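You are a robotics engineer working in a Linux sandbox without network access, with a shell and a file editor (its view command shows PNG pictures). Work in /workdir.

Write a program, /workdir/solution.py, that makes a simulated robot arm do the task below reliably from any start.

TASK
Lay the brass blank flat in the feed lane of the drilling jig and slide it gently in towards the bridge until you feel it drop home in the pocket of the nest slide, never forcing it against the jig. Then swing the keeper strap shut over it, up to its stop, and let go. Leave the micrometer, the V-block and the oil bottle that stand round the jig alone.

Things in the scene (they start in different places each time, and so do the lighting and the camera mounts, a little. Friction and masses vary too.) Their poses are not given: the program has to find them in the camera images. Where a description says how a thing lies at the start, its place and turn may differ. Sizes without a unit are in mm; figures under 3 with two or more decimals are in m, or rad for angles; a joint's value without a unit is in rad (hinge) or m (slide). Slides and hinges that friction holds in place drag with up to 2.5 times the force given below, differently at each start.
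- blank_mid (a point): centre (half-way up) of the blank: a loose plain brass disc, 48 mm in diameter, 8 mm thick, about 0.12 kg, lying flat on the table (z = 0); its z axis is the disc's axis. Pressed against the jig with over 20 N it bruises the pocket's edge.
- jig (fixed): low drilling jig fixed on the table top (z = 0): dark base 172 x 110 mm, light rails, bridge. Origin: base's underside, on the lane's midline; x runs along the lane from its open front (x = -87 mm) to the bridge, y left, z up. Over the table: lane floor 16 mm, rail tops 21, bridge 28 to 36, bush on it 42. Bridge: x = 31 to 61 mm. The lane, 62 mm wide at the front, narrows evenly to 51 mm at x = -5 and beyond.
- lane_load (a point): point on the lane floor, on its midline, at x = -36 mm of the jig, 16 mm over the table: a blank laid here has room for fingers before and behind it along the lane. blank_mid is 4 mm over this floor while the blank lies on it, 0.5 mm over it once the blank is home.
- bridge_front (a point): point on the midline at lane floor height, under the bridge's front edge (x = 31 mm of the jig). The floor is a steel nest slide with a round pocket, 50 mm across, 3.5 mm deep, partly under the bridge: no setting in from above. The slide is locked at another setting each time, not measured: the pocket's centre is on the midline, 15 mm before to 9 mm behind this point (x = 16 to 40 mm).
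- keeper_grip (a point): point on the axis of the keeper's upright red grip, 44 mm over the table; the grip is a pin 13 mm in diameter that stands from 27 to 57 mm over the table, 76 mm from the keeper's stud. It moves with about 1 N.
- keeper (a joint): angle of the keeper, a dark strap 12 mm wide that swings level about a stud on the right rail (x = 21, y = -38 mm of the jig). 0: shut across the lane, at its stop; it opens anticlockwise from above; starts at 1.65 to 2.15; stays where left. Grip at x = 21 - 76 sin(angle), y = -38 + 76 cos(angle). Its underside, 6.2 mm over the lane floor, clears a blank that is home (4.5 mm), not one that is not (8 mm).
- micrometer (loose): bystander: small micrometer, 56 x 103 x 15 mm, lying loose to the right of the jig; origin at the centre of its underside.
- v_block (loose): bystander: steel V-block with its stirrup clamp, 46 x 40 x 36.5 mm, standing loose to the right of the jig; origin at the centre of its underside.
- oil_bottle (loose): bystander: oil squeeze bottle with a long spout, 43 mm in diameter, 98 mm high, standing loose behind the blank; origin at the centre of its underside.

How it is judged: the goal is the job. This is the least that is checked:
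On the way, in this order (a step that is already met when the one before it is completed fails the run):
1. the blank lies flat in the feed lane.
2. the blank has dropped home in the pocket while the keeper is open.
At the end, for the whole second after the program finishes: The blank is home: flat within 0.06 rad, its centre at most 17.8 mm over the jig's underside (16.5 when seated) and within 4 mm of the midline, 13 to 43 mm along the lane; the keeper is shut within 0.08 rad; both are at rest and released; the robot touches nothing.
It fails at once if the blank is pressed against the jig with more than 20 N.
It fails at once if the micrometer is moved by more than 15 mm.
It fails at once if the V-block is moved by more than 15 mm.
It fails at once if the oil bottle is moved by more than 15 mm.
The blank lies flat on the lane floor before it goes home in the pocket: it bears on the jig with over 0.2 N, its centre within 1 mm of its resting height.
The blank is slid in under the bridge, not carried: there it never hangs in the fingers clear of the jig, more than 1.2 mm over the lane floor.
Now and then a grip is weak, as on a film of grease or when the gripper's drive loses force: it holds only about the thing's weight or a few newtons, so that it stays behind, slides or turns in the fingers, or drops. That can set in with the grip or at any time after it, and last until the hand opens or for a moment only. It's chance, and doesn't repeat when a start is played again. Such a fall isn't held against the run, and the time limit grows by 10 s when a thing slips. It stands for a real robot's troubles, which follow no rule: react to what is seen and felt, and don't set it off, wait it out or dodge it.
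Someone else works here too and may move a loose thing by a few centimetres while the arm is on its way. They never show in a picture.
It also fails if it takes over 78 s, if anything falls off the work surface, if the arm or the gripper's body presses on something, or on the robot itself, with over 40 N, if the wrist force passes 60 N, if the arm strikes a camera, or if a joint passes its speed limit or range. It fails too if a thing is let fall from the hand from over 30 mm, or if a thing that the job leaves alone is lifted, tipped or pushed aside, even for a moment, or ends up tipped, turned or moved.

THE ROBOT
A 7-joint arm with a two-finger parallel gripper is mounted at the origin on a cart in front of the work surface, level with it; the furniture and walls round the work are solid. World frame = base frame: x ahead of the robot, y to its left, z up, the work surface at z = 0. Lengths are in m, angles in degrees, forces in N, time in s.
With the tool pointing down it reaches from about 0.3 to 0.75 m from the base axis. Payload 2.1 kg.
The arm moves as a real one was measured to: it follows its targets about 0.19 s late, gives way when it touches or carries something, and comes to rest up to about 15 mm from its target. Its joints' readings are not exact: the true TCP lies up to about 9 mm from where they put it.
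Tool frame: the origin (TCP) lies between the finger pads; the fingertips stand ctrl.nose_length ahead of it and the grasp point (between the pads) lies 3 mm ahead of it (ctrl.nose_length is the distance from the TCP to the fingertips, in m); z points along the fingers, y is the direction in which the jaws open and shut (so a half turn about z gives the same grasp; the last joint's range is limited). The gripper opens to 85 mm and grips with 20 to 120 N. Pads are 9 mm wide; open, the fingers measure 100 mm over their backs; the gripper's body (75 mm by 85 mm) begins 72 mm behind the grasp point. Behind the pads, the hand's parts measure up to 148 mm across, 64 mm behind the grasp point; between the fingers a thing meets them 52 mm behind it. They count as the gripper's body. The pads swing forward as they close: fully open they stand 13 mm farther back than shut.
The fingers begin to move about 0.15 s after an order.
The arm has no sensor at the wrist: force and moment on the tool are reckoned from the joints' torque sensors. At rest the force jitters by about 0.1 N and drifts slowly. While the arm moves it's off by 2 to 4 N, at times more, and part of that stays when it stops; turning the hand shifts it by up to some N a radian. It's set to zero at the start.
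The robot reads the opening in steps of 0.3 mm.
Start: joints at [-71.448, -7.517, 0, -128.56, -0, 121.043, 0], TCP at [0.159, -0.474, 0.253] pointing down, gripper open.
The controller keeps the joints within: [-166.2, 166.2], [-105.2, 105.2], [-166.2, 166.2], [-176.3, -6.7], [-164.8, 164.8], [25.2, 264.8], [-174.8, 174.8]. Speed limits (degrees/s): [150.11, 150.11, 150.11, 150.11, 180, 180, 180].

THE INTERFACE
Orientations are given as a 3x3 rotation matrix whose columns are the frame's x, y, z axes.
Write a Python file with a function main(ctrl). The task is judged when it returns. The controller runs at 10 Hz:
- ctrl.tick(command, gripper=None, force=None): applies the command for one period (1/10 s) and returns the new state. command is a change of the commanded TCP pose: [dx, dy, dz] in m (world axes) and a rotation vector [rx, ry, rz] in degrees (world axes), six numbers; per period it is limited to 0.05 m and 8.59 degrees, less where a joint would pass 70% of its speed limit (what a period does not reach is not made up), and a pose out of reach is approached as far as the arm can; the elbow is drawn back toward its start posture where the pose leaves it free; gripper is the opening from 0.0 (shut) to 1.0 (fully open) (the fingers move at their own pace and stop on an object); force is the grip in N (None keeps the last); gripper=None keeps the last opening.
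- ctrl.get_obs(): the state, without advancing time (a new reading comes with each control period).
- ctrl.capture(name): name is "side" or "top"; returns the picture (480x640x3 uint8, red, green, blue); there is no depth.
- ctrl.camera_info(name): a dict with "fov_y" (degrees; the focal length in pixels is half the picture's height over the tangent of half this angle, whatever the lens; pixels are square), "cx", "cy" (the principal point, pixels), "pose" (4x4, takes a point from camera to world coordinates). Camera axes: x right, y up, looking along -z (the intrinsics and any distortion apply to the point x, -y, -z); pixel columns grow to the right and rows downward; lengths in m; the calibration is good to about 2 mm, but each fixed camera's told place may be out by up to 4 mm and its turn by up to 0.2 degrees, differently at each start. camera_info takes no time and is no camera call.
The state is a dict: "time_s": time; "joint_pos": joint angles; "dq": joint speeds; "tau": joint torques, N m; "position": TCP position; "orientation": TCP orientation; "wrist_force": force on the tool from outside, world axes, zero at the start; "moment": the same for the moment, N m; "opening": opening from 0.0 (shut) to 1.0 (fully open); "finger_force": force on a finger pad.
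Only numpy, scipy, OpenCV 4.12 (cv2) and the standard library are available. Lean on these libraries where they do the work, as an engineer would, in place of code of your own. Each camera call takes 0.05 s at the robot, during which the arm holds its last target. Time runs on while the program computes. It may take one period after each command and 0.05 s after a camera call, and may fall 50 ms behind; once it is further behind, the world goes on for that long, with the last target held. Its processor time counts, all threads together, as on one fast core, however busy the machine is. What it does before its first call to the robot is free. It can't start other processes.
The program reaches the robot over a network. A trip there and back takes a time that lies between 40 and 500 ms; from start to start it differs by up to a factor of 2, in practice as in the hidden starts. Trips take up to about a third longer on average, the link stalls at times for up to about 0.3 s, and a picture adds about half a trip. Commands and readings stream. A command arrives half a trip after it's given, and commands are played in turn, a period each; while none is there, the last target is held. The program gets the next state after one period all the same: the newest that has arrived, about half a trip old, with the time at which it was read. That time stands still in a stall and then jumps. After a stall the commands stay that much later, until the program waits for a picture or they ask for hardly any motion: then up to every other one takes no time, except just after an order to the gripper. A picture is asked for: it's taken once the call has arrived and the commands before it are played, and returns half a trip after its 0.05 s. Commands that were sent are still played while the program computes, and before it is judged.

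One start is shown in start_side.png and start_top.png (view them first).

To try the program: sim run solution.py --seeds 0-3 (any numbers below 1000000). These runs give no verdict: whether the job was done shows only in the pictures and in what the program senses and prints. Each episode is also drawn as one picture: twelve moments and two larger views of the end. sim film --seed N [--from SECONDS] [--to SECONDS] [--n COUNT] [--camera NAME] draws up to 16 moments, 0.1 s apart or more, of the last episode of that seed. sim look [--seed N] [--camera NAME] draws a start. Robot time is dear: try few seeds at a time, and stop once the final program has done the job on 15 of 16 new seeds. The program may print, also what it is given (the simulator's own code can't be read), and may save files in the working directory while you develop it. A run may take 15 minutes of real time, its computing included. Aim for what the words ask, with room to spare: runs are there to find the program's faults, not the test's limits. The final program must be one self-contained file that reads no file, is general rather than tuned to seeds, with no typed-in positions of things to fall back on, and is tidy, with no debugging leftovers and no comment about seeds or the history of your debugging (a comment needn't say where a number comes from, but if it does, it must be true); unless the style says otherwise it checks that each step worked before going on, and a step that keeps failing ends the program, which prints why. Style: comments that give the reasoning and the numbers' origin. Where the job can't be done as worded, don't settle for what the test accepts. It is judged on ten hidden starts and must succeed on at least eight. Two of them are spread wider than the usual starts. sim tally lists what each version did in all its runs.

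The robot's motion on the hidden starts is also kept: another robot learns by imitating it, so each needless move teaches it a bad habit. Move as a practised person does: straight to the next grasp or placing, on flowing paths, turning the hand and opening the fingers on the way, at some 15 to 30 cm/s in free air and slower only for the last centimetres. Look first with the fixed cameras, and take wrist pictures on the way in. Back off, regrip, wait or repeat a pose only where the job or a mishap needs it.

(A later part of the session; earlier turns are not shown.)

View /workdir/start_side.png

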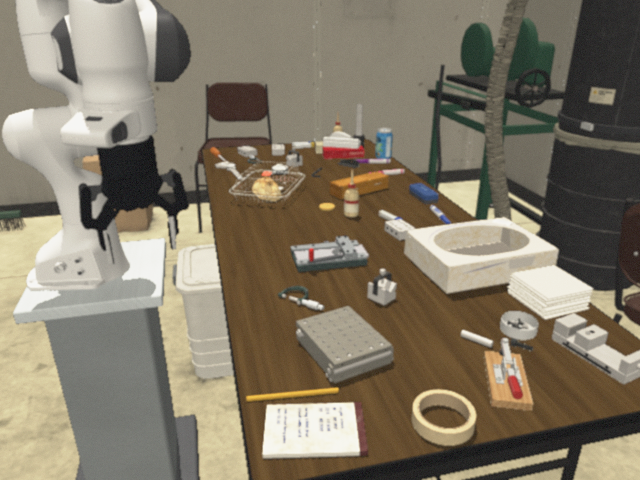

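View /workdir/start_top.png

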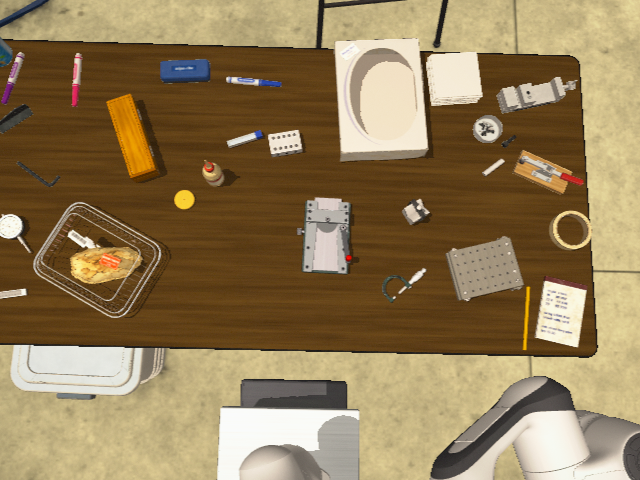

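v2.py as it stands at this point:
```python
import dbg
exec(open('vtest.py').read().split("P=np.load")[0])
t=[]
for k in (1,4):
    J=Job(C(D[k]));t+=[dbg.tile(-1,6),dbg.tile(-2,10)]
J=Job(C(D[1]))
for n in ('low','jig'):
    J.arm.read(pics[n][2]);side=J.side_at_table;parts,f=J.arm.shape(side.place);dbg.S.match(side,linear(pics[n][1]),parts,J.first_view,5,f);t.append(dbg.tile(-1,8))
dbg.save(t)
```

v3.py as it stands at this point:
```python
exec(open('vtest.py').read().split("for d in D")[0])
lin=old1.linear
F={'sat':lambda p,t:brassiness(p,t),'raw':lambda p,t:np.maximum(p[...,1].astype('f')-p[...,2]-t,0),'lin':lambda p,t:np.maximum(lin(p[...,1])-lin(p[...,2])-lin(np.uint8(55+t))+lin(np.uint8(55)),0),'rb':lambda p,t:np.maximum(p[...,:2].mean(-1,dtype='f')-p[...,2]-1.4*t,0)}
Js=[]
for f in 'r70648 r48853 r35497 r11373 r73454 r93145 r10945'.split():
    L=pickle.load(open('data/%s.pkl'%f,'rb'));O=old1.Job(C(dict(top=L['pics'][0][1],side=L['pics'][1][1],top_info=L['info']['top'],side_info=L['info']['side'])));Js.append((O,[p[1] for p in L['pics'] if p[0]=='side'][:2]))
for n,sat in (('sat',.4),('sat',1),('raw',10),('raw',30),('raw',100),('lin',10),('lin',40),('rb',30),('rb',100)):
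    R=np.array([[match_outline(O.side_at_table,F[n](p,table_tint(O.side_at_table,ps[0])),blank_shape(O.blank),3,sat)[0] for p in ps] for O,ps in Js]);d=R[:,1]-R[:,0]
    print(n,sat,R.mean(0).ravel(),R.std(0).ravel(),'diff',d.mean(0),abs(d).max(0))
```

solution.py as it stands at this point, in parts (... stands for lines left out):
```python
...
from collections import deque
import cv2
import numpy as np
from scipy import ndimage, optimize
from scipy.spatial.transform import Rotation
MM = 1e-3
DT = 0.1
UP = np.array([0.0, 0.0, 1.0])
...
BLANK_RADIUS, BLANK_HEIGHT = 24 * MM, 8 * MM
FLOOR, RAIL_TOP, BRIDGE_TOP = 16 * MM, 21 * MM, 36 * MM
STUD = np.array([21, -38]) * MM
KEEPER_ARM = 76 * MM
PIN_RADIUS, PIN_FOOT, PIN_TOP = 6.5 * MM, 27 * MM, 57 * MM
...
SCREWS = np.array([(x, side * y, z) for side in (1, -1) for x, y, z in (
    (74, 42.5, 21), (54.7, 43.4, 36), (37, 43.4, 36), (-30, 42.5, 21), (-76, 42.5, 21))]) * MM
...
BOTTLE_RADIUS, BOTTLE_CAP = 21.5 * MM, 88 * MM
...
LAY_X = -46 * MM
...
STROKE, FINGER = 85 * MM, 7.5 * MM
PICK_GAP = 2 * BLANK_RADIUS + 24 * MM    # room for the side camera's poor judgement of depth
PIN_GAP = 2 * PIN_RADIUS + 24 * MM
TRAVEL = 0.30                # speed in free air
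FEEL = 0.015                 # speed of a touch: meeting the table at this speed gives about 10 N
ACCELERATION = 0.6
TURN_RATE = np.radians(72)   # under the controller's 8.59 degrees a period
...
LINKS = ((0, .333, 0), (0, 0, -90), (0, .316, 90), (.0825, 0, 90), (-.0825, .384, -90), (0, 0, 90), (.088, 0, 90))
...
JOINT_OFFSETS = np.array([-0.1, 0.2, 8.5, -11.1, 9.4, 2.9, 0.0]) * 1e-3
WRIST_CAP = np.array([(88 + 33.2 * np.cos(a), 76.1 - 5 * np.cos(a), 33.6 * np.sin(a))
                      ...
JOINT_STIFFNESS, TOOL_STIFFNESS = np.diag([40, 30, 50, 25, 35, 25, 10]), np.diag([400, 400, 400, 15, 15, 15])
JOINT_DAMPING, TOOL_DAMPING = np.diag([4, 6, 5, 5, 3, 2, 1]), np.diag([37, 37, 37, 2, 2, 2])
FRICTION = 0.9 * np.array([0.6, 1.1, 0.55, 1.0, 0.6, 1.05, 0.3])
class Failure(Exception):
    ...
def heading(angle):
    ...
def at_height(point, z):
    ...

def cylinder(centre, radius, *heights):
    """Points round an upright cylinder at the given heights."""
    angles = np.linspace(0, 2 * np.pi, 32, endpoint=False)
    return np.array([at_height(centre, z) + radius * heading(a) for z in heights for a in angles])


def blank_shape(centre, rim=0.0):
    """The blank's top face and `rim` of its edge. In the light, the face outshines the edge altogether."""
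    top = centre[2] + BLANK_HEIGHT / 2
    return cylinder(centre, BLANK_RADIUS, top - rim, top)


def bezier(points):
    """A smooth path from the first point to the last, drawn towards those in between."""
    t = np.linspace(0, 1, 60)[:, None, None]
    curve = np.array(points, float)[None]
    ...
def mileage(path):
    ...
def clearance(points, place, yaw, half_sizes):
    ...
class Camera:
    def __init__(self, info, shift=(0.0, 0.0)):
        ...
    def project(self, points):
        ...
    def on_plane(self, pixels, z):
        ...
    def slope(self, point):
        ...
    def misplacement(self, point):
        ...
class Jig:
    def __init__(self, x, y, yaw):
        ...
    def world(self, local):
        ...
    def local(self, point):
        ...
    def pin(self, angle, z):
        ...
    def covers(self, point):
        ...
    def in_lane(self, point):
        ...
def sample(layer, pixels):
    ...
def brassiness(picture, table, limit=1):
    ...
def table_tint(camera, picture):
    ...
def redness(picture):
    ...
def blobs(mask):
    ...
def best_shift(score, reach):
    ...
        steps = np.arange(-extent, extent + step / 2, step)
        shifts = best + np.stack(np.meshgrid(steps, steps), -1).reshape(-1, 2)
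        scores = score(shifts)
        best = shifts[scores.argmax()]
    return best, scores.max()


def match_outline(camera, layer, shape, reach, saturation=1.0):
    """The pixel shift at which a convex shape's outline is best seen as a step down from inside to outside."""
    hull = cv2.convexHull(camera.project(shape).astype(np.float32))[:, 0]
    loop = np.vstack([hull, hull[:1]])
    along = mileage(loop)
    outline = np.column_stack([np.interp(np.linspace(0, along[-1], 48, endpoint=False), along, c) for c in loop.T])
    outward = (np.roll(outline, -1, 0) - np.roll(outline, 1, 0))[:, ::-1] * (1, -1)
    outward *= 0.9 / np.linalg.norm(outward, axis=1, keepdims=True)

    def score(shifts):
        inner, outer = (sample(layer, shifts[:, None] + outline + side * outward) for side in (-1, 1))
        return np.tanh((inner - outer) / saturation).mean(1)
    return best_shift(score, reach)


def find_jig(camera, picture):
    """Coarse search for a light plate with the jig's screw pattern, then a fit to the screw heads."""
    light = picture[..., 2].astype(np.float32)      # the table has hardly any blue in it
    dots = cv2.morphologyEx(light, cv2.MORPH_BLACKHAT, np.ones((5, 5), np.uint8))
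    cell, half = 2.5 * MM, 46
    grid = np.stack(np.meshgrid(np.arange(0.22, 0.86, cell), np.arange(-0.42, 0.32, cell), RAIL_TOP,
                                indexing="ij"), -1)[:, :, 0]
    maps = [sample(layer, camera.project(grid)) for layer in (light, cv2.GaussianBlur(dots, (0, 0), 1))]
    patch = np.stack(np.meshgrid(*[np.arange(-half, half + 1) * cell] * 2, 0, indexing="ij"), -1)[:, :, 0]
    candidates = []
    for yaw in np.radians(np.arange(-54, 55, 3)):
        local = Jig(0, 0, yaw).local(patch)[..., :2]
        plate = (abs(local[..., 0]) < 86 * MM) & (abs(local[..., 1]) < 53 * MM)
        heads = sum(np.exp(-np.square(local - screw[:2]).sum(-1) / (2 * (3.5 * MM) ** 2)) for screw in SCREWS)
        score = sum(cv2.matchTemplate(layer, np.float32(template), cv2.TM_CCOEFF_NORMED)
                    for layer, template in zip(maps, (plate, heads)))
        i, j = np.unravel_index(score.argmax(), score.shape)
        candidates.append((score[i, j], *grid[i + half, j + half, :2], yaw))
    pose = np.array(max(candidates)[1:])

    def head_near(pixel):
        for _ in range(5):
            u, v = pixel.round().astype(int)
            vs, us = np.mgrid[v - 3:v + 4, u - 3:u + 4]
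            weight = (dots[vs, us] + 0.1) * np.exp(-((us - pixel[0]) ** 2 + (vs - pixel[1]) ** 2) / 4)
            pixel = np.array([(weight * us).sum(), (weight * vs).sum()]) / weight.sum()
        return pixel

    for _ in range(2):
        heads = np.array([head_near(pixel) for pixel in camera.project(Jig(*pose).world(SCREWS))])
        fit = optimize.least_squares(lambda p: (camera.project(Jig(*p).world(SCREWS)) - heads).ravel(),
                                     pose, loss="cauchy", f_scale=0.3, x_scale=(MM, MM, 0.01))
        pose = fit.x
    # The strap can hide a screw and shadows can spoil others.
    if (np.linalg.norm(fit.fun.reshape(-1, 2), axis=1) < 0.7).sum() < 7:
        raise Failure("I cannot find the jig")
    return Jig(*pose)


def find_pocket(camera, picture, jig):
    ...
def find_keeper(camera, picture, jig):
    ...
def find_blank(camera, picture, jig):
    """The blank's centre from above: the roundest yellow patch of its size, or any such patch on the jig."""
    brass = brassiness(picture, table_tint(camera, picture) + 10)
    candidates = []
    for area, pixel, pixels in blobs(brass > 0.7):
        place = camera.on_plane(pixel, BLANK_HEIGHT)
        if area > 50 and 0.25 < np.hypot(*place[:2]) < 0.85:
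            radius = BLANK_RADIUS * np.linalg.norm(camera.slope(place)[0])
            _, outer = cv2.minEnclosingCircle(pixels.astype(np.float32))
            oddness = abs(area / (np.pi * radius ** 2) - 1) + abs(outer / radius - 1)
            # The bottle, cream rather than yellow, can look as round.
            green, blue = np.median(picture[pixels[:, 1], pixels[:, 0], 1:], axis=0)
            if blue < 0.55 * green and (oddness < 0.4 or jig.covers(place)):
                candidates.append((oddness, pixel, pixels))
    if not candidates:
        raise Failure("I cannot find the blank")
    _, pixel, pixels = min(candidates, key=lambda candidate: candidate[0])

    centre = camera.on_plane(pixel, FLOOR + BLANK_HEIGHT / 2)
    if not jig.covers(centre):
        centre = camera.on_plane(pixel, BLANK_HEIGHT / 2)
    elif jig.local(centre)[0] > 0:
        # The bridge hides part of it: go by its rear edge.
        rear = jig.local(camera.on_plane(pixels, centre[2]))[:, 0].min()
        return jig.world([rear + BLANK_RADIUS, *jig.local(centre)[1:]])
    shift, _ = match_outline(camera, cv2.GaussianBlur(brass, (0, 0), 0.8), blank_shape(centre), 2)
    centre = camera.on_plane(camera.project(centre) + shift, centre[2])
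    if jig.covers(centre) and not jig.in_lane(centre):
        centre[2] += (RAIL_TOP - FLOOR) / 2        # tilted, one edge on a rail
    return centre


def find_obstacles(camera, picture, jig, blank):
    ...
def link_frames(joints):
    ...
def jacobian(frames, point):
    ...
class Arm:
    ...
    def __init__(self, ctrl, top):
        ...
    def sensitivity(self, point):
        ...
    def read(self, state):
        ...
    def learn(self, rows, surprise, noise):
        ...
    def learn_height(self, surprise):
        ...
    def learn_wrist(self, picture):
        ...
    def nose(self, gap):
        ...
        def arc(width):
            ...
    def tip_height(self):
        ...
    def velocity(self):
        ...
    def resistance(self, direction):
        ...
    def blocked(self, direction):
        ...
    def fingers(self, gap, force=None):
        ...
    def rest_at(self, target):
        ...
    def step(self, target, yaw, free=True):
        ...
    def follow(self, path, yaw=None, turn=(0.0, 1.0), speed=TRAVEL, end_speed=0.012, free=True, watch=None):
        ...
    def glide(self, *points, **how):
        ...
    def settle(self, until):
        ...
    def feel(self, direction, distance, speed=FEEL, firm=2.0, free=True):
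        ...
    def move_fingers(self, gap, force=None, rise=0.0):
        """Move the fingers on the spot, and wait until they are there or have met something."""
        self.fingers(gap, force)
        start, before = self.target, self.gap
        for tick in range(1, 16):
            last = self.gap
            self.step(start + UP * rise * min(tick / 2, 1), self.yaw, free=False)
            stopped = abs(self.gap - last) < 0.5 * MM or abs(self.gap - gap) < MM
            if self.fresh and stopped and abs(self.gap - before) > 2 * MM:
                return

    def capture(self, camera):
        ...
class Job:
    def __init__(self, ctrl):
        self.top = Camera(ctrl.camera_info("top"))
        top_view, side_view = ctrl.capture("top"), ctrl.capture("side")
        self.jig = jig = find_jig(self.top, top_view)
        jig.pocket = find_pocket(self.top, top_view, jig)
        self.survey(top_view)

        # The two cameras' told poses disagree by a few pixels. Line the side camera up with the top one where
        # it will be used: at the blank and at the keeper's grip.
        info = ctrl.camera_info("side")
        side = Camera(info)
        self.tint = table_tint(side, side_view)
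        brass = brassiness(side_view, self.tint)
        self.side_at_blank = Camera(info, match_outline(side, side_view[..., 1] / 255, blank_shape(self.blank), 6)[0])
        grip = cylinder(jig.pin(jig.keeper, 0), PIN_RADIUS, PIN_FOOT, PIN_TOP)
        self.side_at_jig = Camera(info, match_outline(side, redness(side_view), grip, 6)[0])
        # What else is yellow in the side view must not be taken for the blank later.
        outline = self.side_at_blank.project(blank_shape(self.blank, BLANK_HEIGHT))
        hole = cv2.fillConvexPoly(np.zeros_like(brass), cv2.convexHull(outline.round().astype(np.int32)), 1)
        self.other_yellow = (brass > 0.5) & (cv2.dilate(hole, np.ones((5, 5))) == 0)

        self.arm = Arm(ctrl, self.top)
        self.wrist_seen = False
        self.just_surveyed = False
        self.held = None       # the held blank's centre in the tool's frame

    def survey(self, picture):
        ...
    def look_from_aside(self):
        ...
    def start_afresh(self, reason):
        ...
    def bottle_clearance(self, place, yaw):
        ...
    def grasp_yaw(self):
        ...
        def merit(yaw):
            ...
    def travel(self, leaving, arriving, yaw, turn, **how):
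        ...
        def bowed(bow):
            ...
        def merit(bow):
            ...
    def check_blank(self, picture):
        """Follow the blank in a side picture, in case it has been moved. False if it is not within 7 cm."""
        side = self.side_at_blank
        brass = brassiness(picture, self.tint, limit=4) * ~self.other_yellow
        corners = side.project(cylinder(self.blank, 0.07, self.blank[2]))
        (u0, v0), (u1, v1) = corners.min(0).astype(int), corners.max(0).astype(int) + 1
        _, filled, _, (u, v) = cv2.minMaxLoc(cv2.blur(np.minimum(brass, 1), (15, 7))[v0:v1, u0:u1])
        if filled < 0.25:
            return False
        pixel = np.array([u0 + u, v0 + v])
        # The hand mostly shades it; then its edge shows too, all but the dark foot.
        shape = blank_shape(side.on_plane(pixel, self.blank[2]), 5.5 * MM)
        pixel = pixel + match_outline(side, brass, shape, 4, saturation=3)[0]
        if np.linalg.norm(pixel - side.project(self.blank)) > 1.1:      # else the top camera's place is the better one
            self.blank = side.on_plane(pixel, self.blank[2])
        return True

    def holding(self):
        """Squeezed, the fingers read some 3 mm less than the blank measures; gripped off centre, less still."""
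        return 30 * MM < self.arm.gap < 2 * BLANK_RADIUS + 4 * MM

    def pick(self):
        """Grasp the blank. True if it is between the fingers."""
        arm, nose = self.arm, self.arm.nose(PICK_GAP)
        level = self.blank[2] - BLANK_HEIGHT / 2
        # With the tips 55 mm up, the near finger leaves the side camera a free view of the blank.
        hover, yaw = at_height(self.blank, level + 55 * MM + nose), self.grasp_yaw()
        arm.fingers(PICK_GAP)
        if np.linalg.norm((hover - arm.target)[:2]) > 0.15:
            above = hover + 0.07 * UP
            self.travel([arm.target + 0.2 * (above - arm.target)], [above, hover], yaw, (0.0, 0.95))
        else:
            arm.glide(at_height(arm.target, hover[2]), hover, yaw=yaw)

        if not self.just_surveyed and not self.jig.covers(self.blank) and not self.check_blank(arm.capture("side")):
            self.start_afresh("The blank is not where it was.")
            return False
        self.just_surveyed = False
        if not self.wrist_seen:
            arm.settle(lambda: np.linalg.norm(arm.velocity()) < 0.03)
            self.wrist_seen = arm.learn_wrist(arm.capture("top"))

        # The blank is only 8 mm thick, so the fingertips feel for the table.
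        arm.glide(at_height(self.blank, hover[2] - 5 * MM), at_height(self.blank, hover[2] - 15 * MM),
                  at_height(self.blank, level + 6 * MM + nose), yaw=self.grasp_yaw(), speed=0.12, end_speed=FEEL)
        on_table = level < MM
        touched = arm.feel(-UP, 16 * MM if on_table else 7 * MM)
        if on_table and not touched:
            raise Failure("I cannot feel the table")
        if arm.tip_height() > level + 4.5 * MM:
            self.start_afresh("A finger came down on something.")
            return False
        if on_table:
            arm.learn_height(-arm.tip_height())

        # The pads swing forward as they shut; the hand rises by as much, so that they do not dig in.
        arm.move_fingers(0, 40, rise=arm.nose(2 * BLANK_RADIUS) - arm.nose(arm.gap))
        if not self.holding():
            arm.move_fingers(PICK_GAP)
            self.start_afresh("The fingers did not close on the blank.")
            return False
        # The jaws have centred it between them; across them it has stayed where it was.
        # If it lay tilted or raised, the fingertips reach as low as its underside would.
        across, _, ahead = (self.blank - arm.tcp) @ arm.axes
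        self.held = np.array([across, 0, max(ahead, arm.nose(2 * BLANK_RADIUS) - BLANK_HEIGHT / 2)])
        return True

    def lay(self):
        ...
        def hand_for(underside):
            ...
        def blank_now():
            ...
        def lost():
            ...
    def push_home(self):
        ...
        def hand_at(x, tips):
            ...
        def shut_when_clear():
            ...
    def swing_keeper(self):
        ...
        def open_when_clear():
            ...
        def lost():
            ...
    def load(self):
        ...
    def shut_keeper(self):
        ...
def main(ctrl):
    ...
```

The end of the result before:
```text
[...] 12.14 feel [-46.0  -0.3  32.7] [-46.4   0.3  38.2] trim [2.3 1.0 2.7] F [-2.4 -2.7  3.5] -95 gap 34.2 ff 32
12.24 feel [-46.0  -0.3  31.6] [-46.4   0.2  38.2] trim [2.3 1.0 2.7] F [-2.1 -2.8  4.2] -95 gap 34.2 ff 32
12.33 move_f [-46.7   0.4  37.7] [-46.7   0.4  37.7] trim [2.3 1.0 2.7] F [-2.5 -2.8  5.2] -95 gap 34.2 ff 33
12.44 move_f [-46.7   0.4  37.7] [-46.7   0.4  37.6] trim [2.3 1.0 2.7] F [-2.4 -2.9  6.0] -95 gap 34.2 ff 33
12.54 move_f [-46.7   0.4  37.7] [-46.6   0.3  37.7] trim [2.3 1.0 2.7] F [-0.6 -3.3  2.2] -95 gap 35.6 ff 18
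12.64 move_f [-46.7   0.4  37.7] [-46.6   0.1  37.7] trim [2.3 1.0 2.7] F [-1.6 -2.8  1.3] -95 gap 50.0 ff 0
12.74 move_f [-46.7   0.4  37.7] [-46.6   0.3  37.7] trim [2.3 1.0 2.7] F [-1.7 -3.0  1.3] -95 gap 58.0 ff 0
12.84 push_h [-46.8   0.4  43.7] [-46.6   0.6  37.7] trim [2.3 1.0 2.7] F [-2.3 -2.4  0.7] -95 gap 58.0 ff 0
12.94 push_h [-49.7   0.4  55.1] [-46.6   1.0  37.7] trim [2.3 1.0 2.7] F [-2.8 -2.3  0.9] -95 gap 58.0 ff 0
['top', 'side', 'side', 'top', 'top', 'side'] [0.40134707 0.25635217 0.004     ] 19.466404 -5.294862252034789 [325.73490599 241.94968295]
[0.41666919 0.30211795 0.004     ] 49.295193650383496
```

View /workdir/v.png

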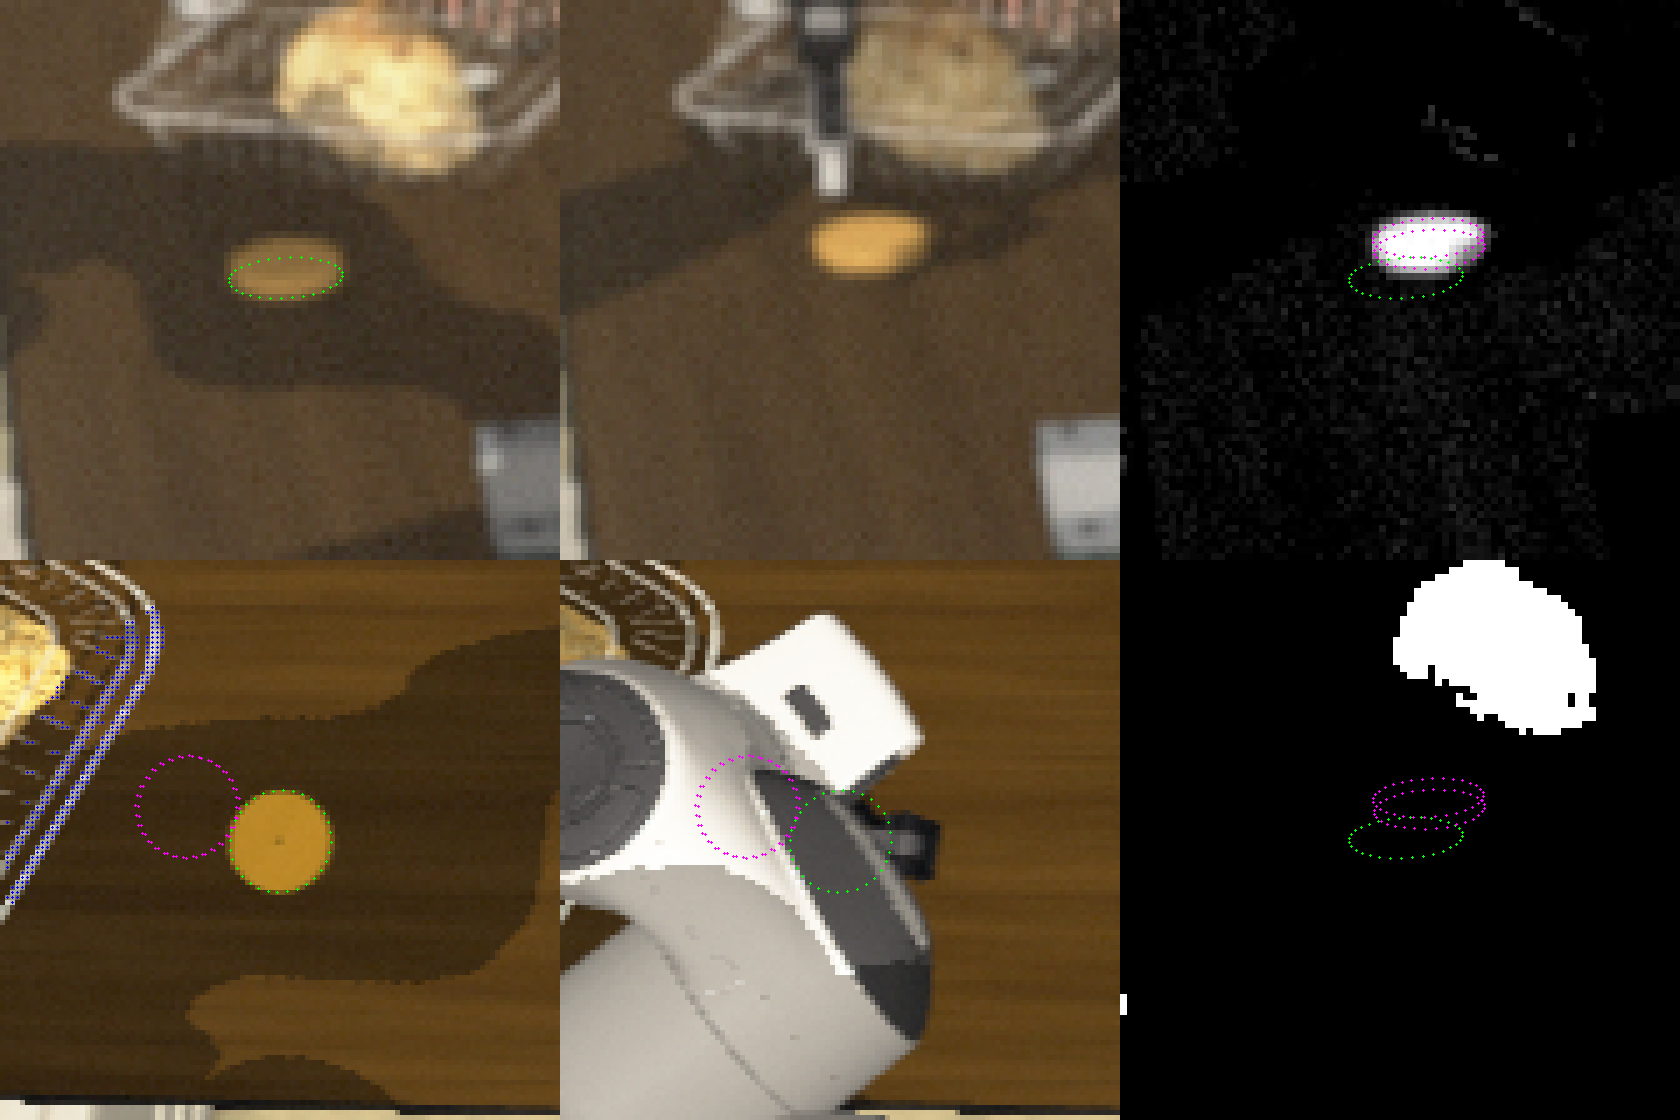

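```bash
cd /workdir && ls data | tr '\n' ' '; cat > v2.py <<'E'
import pickle,sys,numpy as np,cv2,glob,os
from solution import *
np.set_printoptions(precision=2,suppress=True,linewidth=200,floatmode='fixed')
def far_edge(cam,layer,centre,reach,sat,span=105):
    s=centre-cam.place;a0=np.arctan2(s[1],s[0])
    ring=cam.project(np.array([centre+BLANK_HEIGHT/2*UP+BLANK_RADIUS*heading(a0+a) for a in np.radians(np.linspace(-span,span,43))]))
    n=np.gradient(ring,axis=0)[:,::-1]*(-1,1);n*=.9/np.linalg.norm(n,axis=1,keepdims=True)
    if n[21,1]>0:n=-n
    def score(sh):
        i,o=(sample(layer,sh[:,None]+ring+k*n) for k in(-1,1));return np.tanh((i-o)/sat).mean(1)
    return best_shift(score,reach)
tiles=[];seen=set()
for f in sorted(glob.glob('data/r*.pkl'),key=os.path.getmtime):
    L=pickle.load(open(f,'rb'));P=L['pics']
    top=Camera(L['info']['top']);side=Camera(L['info']['side'])
    t=[p[1] for p in P if p[0]=='top'][0];S=[p[1] for p in P if p[0]=='side']
    jig=find_jig(top,t);b=find_blank(top,t,jig);k=find_keeper(top,t,jig);tint=table_tint(side,S[0])
    g=match_outline(side,redness(S[0]),cylinder(jig.pin(k,0),PIN_RADIUS,PIN_FOOT,PIN_TOP),6)[0]
    old=match_outline(side,S[0][...,1]/255,blank_shape(b),6)[0]
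    e,sc=far_edge(side,S[0][...,1]/255,b,6,1)
    e2,sc2=far_edge(side,S[1][...,1]/255,b,9,1)
    print(f,'old-grip',old-g,'edge-grip',e-g,'%.2f'%sc,'second-first',e2-e,'%.2f'%sc2)
    u,v=side.project(b).round().astype(int);row=[]
    for im,sh in((S[0],e),(S[1],e2)):
        c=cv2.resize(im[v-14:v+14,u-20:u+20],None,fx=5,fy=5,interpolation=cv2.INTER_NEAREST).copy()
        for p in side.project(blank_shape(b))+sh:c[int((p[1]-v+14.5)*5)%140,int((p[0]-u+20.5)*5)%200]=(0,0,255)
        row.append(c)
    tiles.append(np.hstack(row))
while len(tiles)%4:tiles.append(tiles[0]*0)
cv2.imwrite('v.png',np.vstack([np.hstack(tiles[i:i+4]) for i in range(0,len(tiles),4)])[...,::-1])
E
python3 v2.py
```

View /workdir/v.png

```text
ba.pkl dyn.npy e1.pkl p0.pkl p1.pkl p10.pkl p11.pkl p2.pkl p3.pkl p4.pkl p5.pkl p6.pkl p7.pkl p8.pkl p9.pkl poses.npy r10945.pkl r11373.pkl r12205.pkl r1515.pkl r20679.pkl r21980.pkl r35497.pkl r38011.pkl r38332.pkl r44941.pkl r48613.pkl r48853.pkl r55529.pkl r60523.pkl r70648.pkl r73454.pkl r75287.pkl r79019.pkl r79377.pkl r8929.pkl r92326.pkl r93145.pkl r93162.pkl r9618.pkl data/r70648.pkl old-grip [ 0.50 -0.45] edge-grip [ 0.50 -0.65] 0.34 second-first [-0.25 -0.05] 0.17
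data/r93145.pkl old-grip [-0.55 -0.10] edge-grip [-0.55 -0.35] 0.27 second-first [-0.20  0.40] 0.11
data/r93162.pkl old-grip [0.95 0.70] edge-grip [0.95 0.45] 0.30 second-first [-5.35 -2.25] 0.15
data/r10945.pkl old-grip [-1.20 -0.20] edge-grip [-1.20 -0.35] 0.31 second-first [ 0.20 -0.30] 0.12
data/r38332.pkl old-grip [ 0.30 -0.60] edge-grip [ 0.10 -0.75] 0.34 second-first [6.45 0.55] 0.22
data/r35497.pkl old-grip [0.00 0.35] edge-grip [0.00 0.20] 0.31 second-first [-0.05 -0.05] 0.23
data/r11373.pkl old-grip [0.10 0.30] edge-grip [0.15 0.00] 0.38 second-first [-0.05  0.20] 0.15
data/r48853.pkl old-grip [-0.55  0.25] edge-grip [-0.55 -0.10] 0.37 second-first [0.00 0.00] 0.17
data/r38011.pkl old-grip [-0.25  0.65] edge-grip [-0.25  0.40] 0.29 second-first [ 2.25 -2.35] 0.11
data/r73454.pkl old-grip [-0.10  0.55] edge-grip [-0.10  0.25] 0.29 second-first [-0.10  0.10] 0.15
data/r12205.pkl old-grip [ 0.10 -0.80] edge-grip [ 0.15 -1.05] 0.30 second-first [-5.25  1.55] 0.20
data/r48613.pkl old-grip [0.20 0.35] edge-grip [0.20 0.00] 0.23 second-first [-8.20 -1.15] 0.25
data/r75287.pkl old-grip [ 0.35 -0.50] edge-grip [ 0.35 -0.90] 0.34 second-first [0.05 0.35] 0.22
data/r20679.pkl old-grip [-0.30 -0.60] edge-grip [-0.30 -0.70] 0.32 second-first [ 6.10 -2.05] 0.25
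data/r21980.pkl old-grip [-0.40 -0.20] edge-grip [-0.35 -0.40] 0.35 second-first [-0.05  0.25] 0.22
data/r79377.pkl old-grip [-0.45 -0.65] edge-grip [-0.35 -0.90] 0.31 second-first [-10.55   3.55] 0.10
data/r8929.pkl old-grip [0.35 0.75] edge-grip [0.25 0.45] 0.32 second-first [0.05 0.05] 0.31
data/r92326.pkl old-grip [-0.65 -0.40] edge-grip [-0.65 -0.55] 0.32 second-first [0.25 0.00] 0.18
data/r60523.pkl old-grip [ 0.50 -0.35] edge-grip [ 0.50 -0.60] 0.32 second-first [-9.45 -1.50] 0.16
data/r9618.pkl old-grip [0.10 0.00] edge-grip [ 0.10 -0.15] 0.28 second-first [-0.10 -0.10] 0.17
data/r79019.pkl old-grip [0.55 0.35] edge-grip [0.50 0.05] 0.31 second-first [-0.15 -0.20] 0.15
data/r44941.pkl old-grip [0.05 0.05] edge-grip [ 0.05 -0.30] 0.36 second-first [ 6.10 -2.80] 0.22
data/r1515.pkl old-grip [-0.45  0.10] edge-grip [-0.55 -0.10] 0.34 second-first [-0.15 -0.10] 0.19
data/r55529.pkl old-grip [-0.10  2.05] edge-grip [-0.30 -0.45] 0.15 second-first [ 3.70 -3.70] 0.25
```

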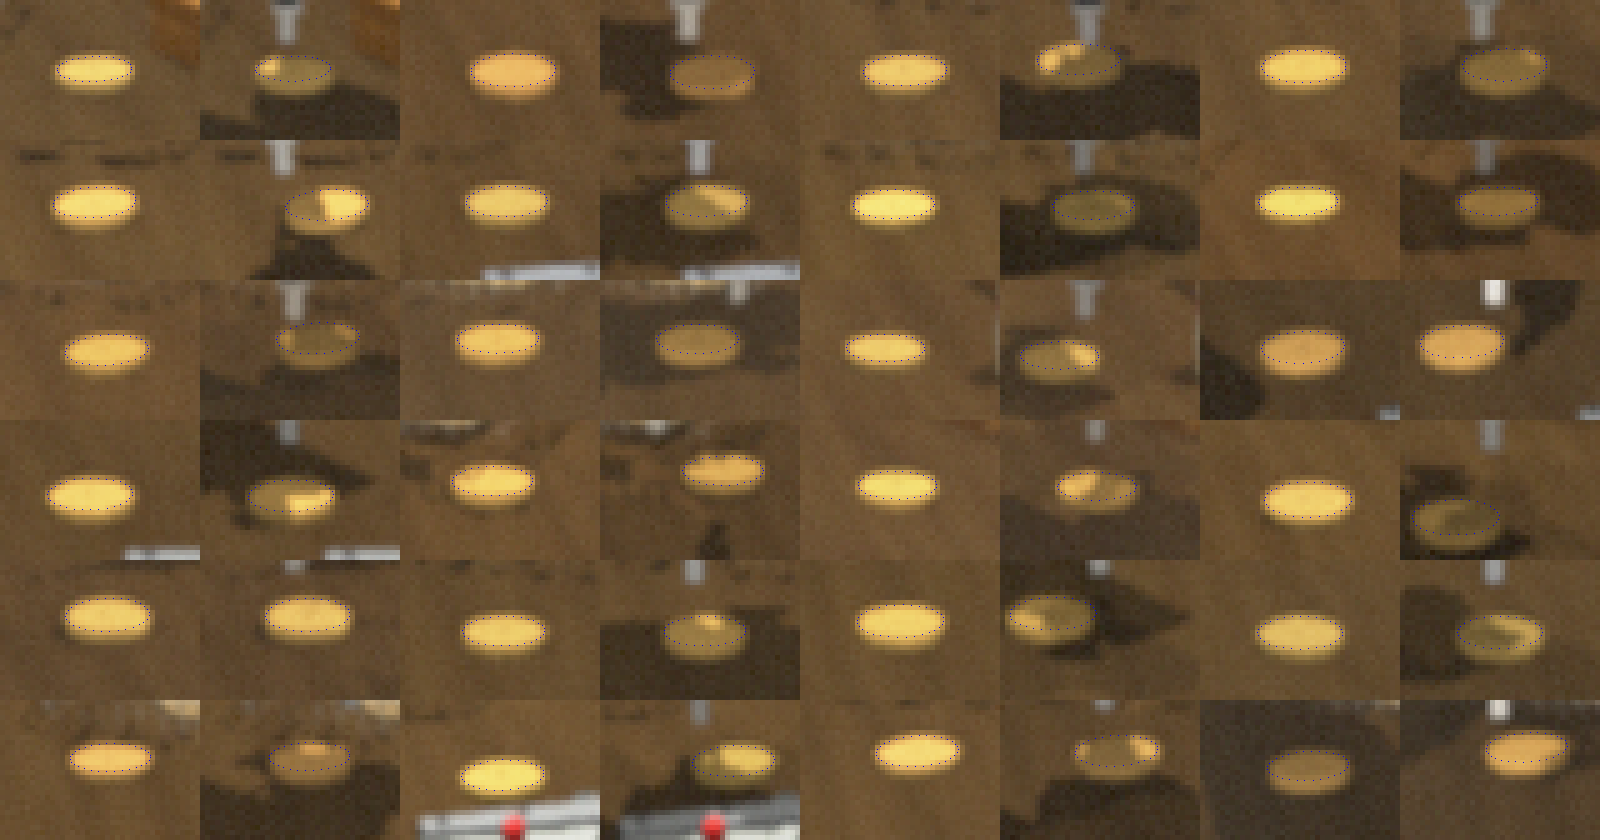

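```bash
cd /workdir && cp solution.py sol_v_a.py && python3 - <<'E'
s=open('solution.py').read()
def rep(a,b):
    global s
    assert s.count(a)==1,a
    s=s.replace(a,b)
rep('''def blank_shape(centre, rim=0.0):
    """The blank's top face and `rim` of its edge. In the light, the face outshines the edge altogether."""
    top = centre[2] + BLANK_HEIGHT / 2
    return cylinder(centre, BLANK_RADIUS, top - rim, top)
''','''def blank_face(centre):
    return cylinder(centre, BLANK_RADIUS, centre[2] + BLANK_HEIGHT / 2)
''')
rep('''def match_outline(camera, layer, shape, reach, saturation=1.0):
    """The pixel shift at which a convex shape's outline is best seen as a step down from inside to outside."""
''','''def match_outline(camera, layer, shape, reach, saturation=1.0, lower_edge=True):
    """The pixel shift at which a convex shape's outline is best seen as a step down from inside to outside."""
''')
rep('''    outward *= 0.9 / np.linalg.norm(outward, axis=1, keepdims=True)

''','''    outward *= 0.9 / np.linalg.norm(outward, axis=1, keepdims=True)
    if not lower_edge:
        outline, outward = outline[outward[:, 1] < 0.5], outward[outward[:, 1] < 0.5]

''')
rep('''def find_jig(camera''','''def match_blank_from_side(camera, brass, centre, reach):
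    """The blank's pixel shift, by its face's far edge: the near edge shows or not as the light falls."""
    return match_outline(camera, brass, blank_face(centre), reach, saturation=3, lower_edge=False)[0]


def find_jig(camera''')
rep("0.8), blank_shape(centre), 2)","0.8), blank_face(centre), 2)")
rep('''        brass = brassiness(side_view, self.tint)
        self.side_at_blank = Camera(info, match_outline(side, side_view[..., 1] / 255, blank_shape(self.blank), 6)[0])
''','''        brass = brassiness(side_view, self.tint, limit=LIM)
        self.side_at_blank = Camera(info, match_blank_from_side(side, brass, self.blank, 6))
''')
rep("project(blank_shape(self.blank, BLANK_HEIGHT))","project(cylinder(self.blank, BLANK_RADIUS, 0, BLANK_HEIGHT))")
rep('''        # The hand mostly shades it; then its edge shows too, all but the dark foot.
        shape = blank_shape(side.on_plane(pixel, self.blank[2]), 5.5 * MM)
        pixel = pixel + match_outline(side, brass, shape, 4, saturation=3)[0]
        if np.linalg.norm(pixel - side.project(self.blank)) > 1.1: ''','''        pixel = pixel + match_blank_from_side(side, brass, side.on_plane(pixel, self.blank[2]), 4)
        if np.linalg.norm(pixel - side.project(self.blank)) > 0.8: ''')
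rep("self.tint, limit=4)","self.tint, limit=LIM)")
rep('''        self.fingers(gap, force)
        start, before = self.target, self.gap
        for tick in range(1, 16):
            last = self.gap
            self.step(start + UP * rise * min(tick / 2, 1), self.yaw, free=False)
''','''        place, before = self.target + rise * UP, self.gap
        if rise:       # the arm answers later than the fingers, so it goes first
            self.step((self.target + place) / 2, self.yaw, free=False)
        self.fingers(gap, force)
        for _ in range(15):
            last = self.gap
            self.step(place, self.yaw, free=False)
''')
rep('''        if not self.holding():
            arm.move_fingers(PICK_GAP)
            self.start_afresh("The fingers did not close on the blank.")
''','''        # Across its middle the squeezed blank reads 44.6 mm. Held by a shorter chord, it would be laid on a rail.
        if not self.holding() or arm.gap < 43 * MM:
            arm.move_fingers(PICK_GAP)
            self.start_afresh("The fingers did not close across the blank's middle.")
''')
rep('''"""Squeezed, the fingers read some 3 mm less than the blank measures; gripped off centre, less still."""''','''"""Squeezed, the fingers read some 3 mm less than the blank measures; as it slides out, less still."""''')
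open('solution.py','w').write(s)
E
cat > v3.py <<'E'
import pickle,numpy as np,glob,os,solution as S
np.set_printoptions(precision=2,suppress=True,linewidth=200,floatmode='fixed')
for f in sorted(glob.glob('data/r*.pkl'),key=os.path.getmtime):
    L=pickle.load(open(f,'rb'));P=L['pics'];sd=[p[1] for p in P if p[0]=='side']
    class C:
        nose_length=.0095
        def camera_info(s,n):return L['info'][n]
        def capture(s,n):return [p[1] for p in P if p[0]==n][0]
        def get_obs(s):return P[1][2]
    out=[]
    for S.LIM in(2,4):
        J=S.Job(C());b=J.blank.copy();c=J.side_at_blank
        keep=[];f0=S.match_blank_from_side
        def spy(cam,br,ce,r):
            x=f0(cam,br,ce,r);keep.append(cam.project(ce)+x-cam.project(b));return x
        S.match_blank_from_side=spy;ok=J.check_blank(sd[1]);S.match_blank_from_side=f0
        out.append('%s %s moved %4.1f'%(c.centre-J.side_at_jig.centre,keep[0] if ok else None,np.linalg.norm(J.blank-b)*1e3))
    print(f[5:11],' | '.join(out))
E
python3 v3.py
```

```text
r70648 [ 0.50 -1.15] [-0.84  0.54] moved  5.6 | [ 0.50 -0.65] [-0.74  0.04] moved  0.0
r93145 [-0.60 -0.65] [0.10 0.84] moved  6.1 | [-0.65 -0.45] [0.15 0.64] moved  0.0
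r93162 [ 0.85 -0.10] [-5.64 -1.76] moved 22.3 | [0.95 0.35] [-5.74 -2.16] moved 24.8
r10945 [-1.15 -1.00] [0.38 0.61] moved  0.0 | [-1.25 -0.45] [0.48 0.06] moved  0.0
r38332 [ 0.35 -1.45] [6.66 0.85] moved 21.5 | [ 0.35 -0.85] [6.41 0.55] moved 19.9
r35497 [ 0.05 -0.45] [0.37 0.60] moved  0.0 | [0.10 0.15] [0.22 0.05] moved  0.0
r11373 [ 0.10 -0.60] [0.08 1.05] moved  8.7 | [ 0.10 -0.20] [0.03 0.60] moved  0.0
r48853 [-0.40 -0.80] [-0.24  1.13] moved  9.6 | [-0.45 -0.15] [-0.19  0.48] moved  0.0
r38011 [-0.30 -0.10] [ 2.37 -1.64] moved 13.7 | [-0.30  0.30] [ 2.37 -2.04] moved 16.5
r73454 [-0.10 -0.20] [-0.02  0.79] moved  0.0 | [-0.10  0.10] [-0.02  0.49] moved  0.0
r12205 [ 0.20 -1.55] [-4.68  2.15] moved 23.6 | [ 0.10 -1.30] [-4.63  1.95] moved 22.2
r48613 [ 0.25 -0.20] [-8.28 -1.40] moved 27.3 | [ 0.25 -0.05] [-8.23 -1.25] moved 26.6
r75287 [ 0.35 -1.40] [0.51 1.04] moved  8.1 | [ 0.35 -1.00] [0.31 0.69] moved  0.0
r20679 [-0.30 -1.35] [ 6.37 -1.56] moved 23.1 | [-0.35 -0.85] [ 6.42 -1.96] moved 25.3
r21980 [-0.25 -1.10] [-0.64  0.76] moved  6.9 | [-0.40 -0.45] [-0.34  0.21] moved  0.0
r79377 [-0.40 -1.25] [-10.09   4.43] moved 39.6 | [-0.35 -0.90] [-10.19   4.08] moved 38.2
r8929. [0.15 0.00] [0.16 0.05] moved  0.0 | [0.40 0.30] [-0.29  0.05] moved  0.0
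r92326 [-0.65 -1.25] [0.05 0.66] moved  0.0 | [-0.65 -0.75] [0.00 0.21] moved  0.0
r60523 [ 0.55 -1.20] [-10.08  -0.56] moved 28.6 | [ 0.55 -0.75] [-10.08  -1.01] moved 29.5
r9618. [ 0.00 -0.60] [0.43 0.38] moved  0.0 | [ 0.00 -0.25] [0.43 0.03] moved  0.0
r79019 [ 0.60 -0.20] [0.22 0.02] moved  0.0 | [0.60 0.00] [ 0.22 -0.18] moved  0.0
r44941 [ 0.05 -0.95] [ 6.93 -2.60] moved 27.9 | [ 0.05 -0.45] [ 6.88 -2.80] moved 28.9
r1515. [-0.55 -0.65] [0.01 0.58] moved  0.0 | [-0.45 -0.05] [-0.24  0.03] moved  0.0
r55529 [-0.10 -0.40] [ 3.51 -4.03] moved 34.0 | [-0.10 -0.40] [ 3.46 -3.83] moved 32.3
```

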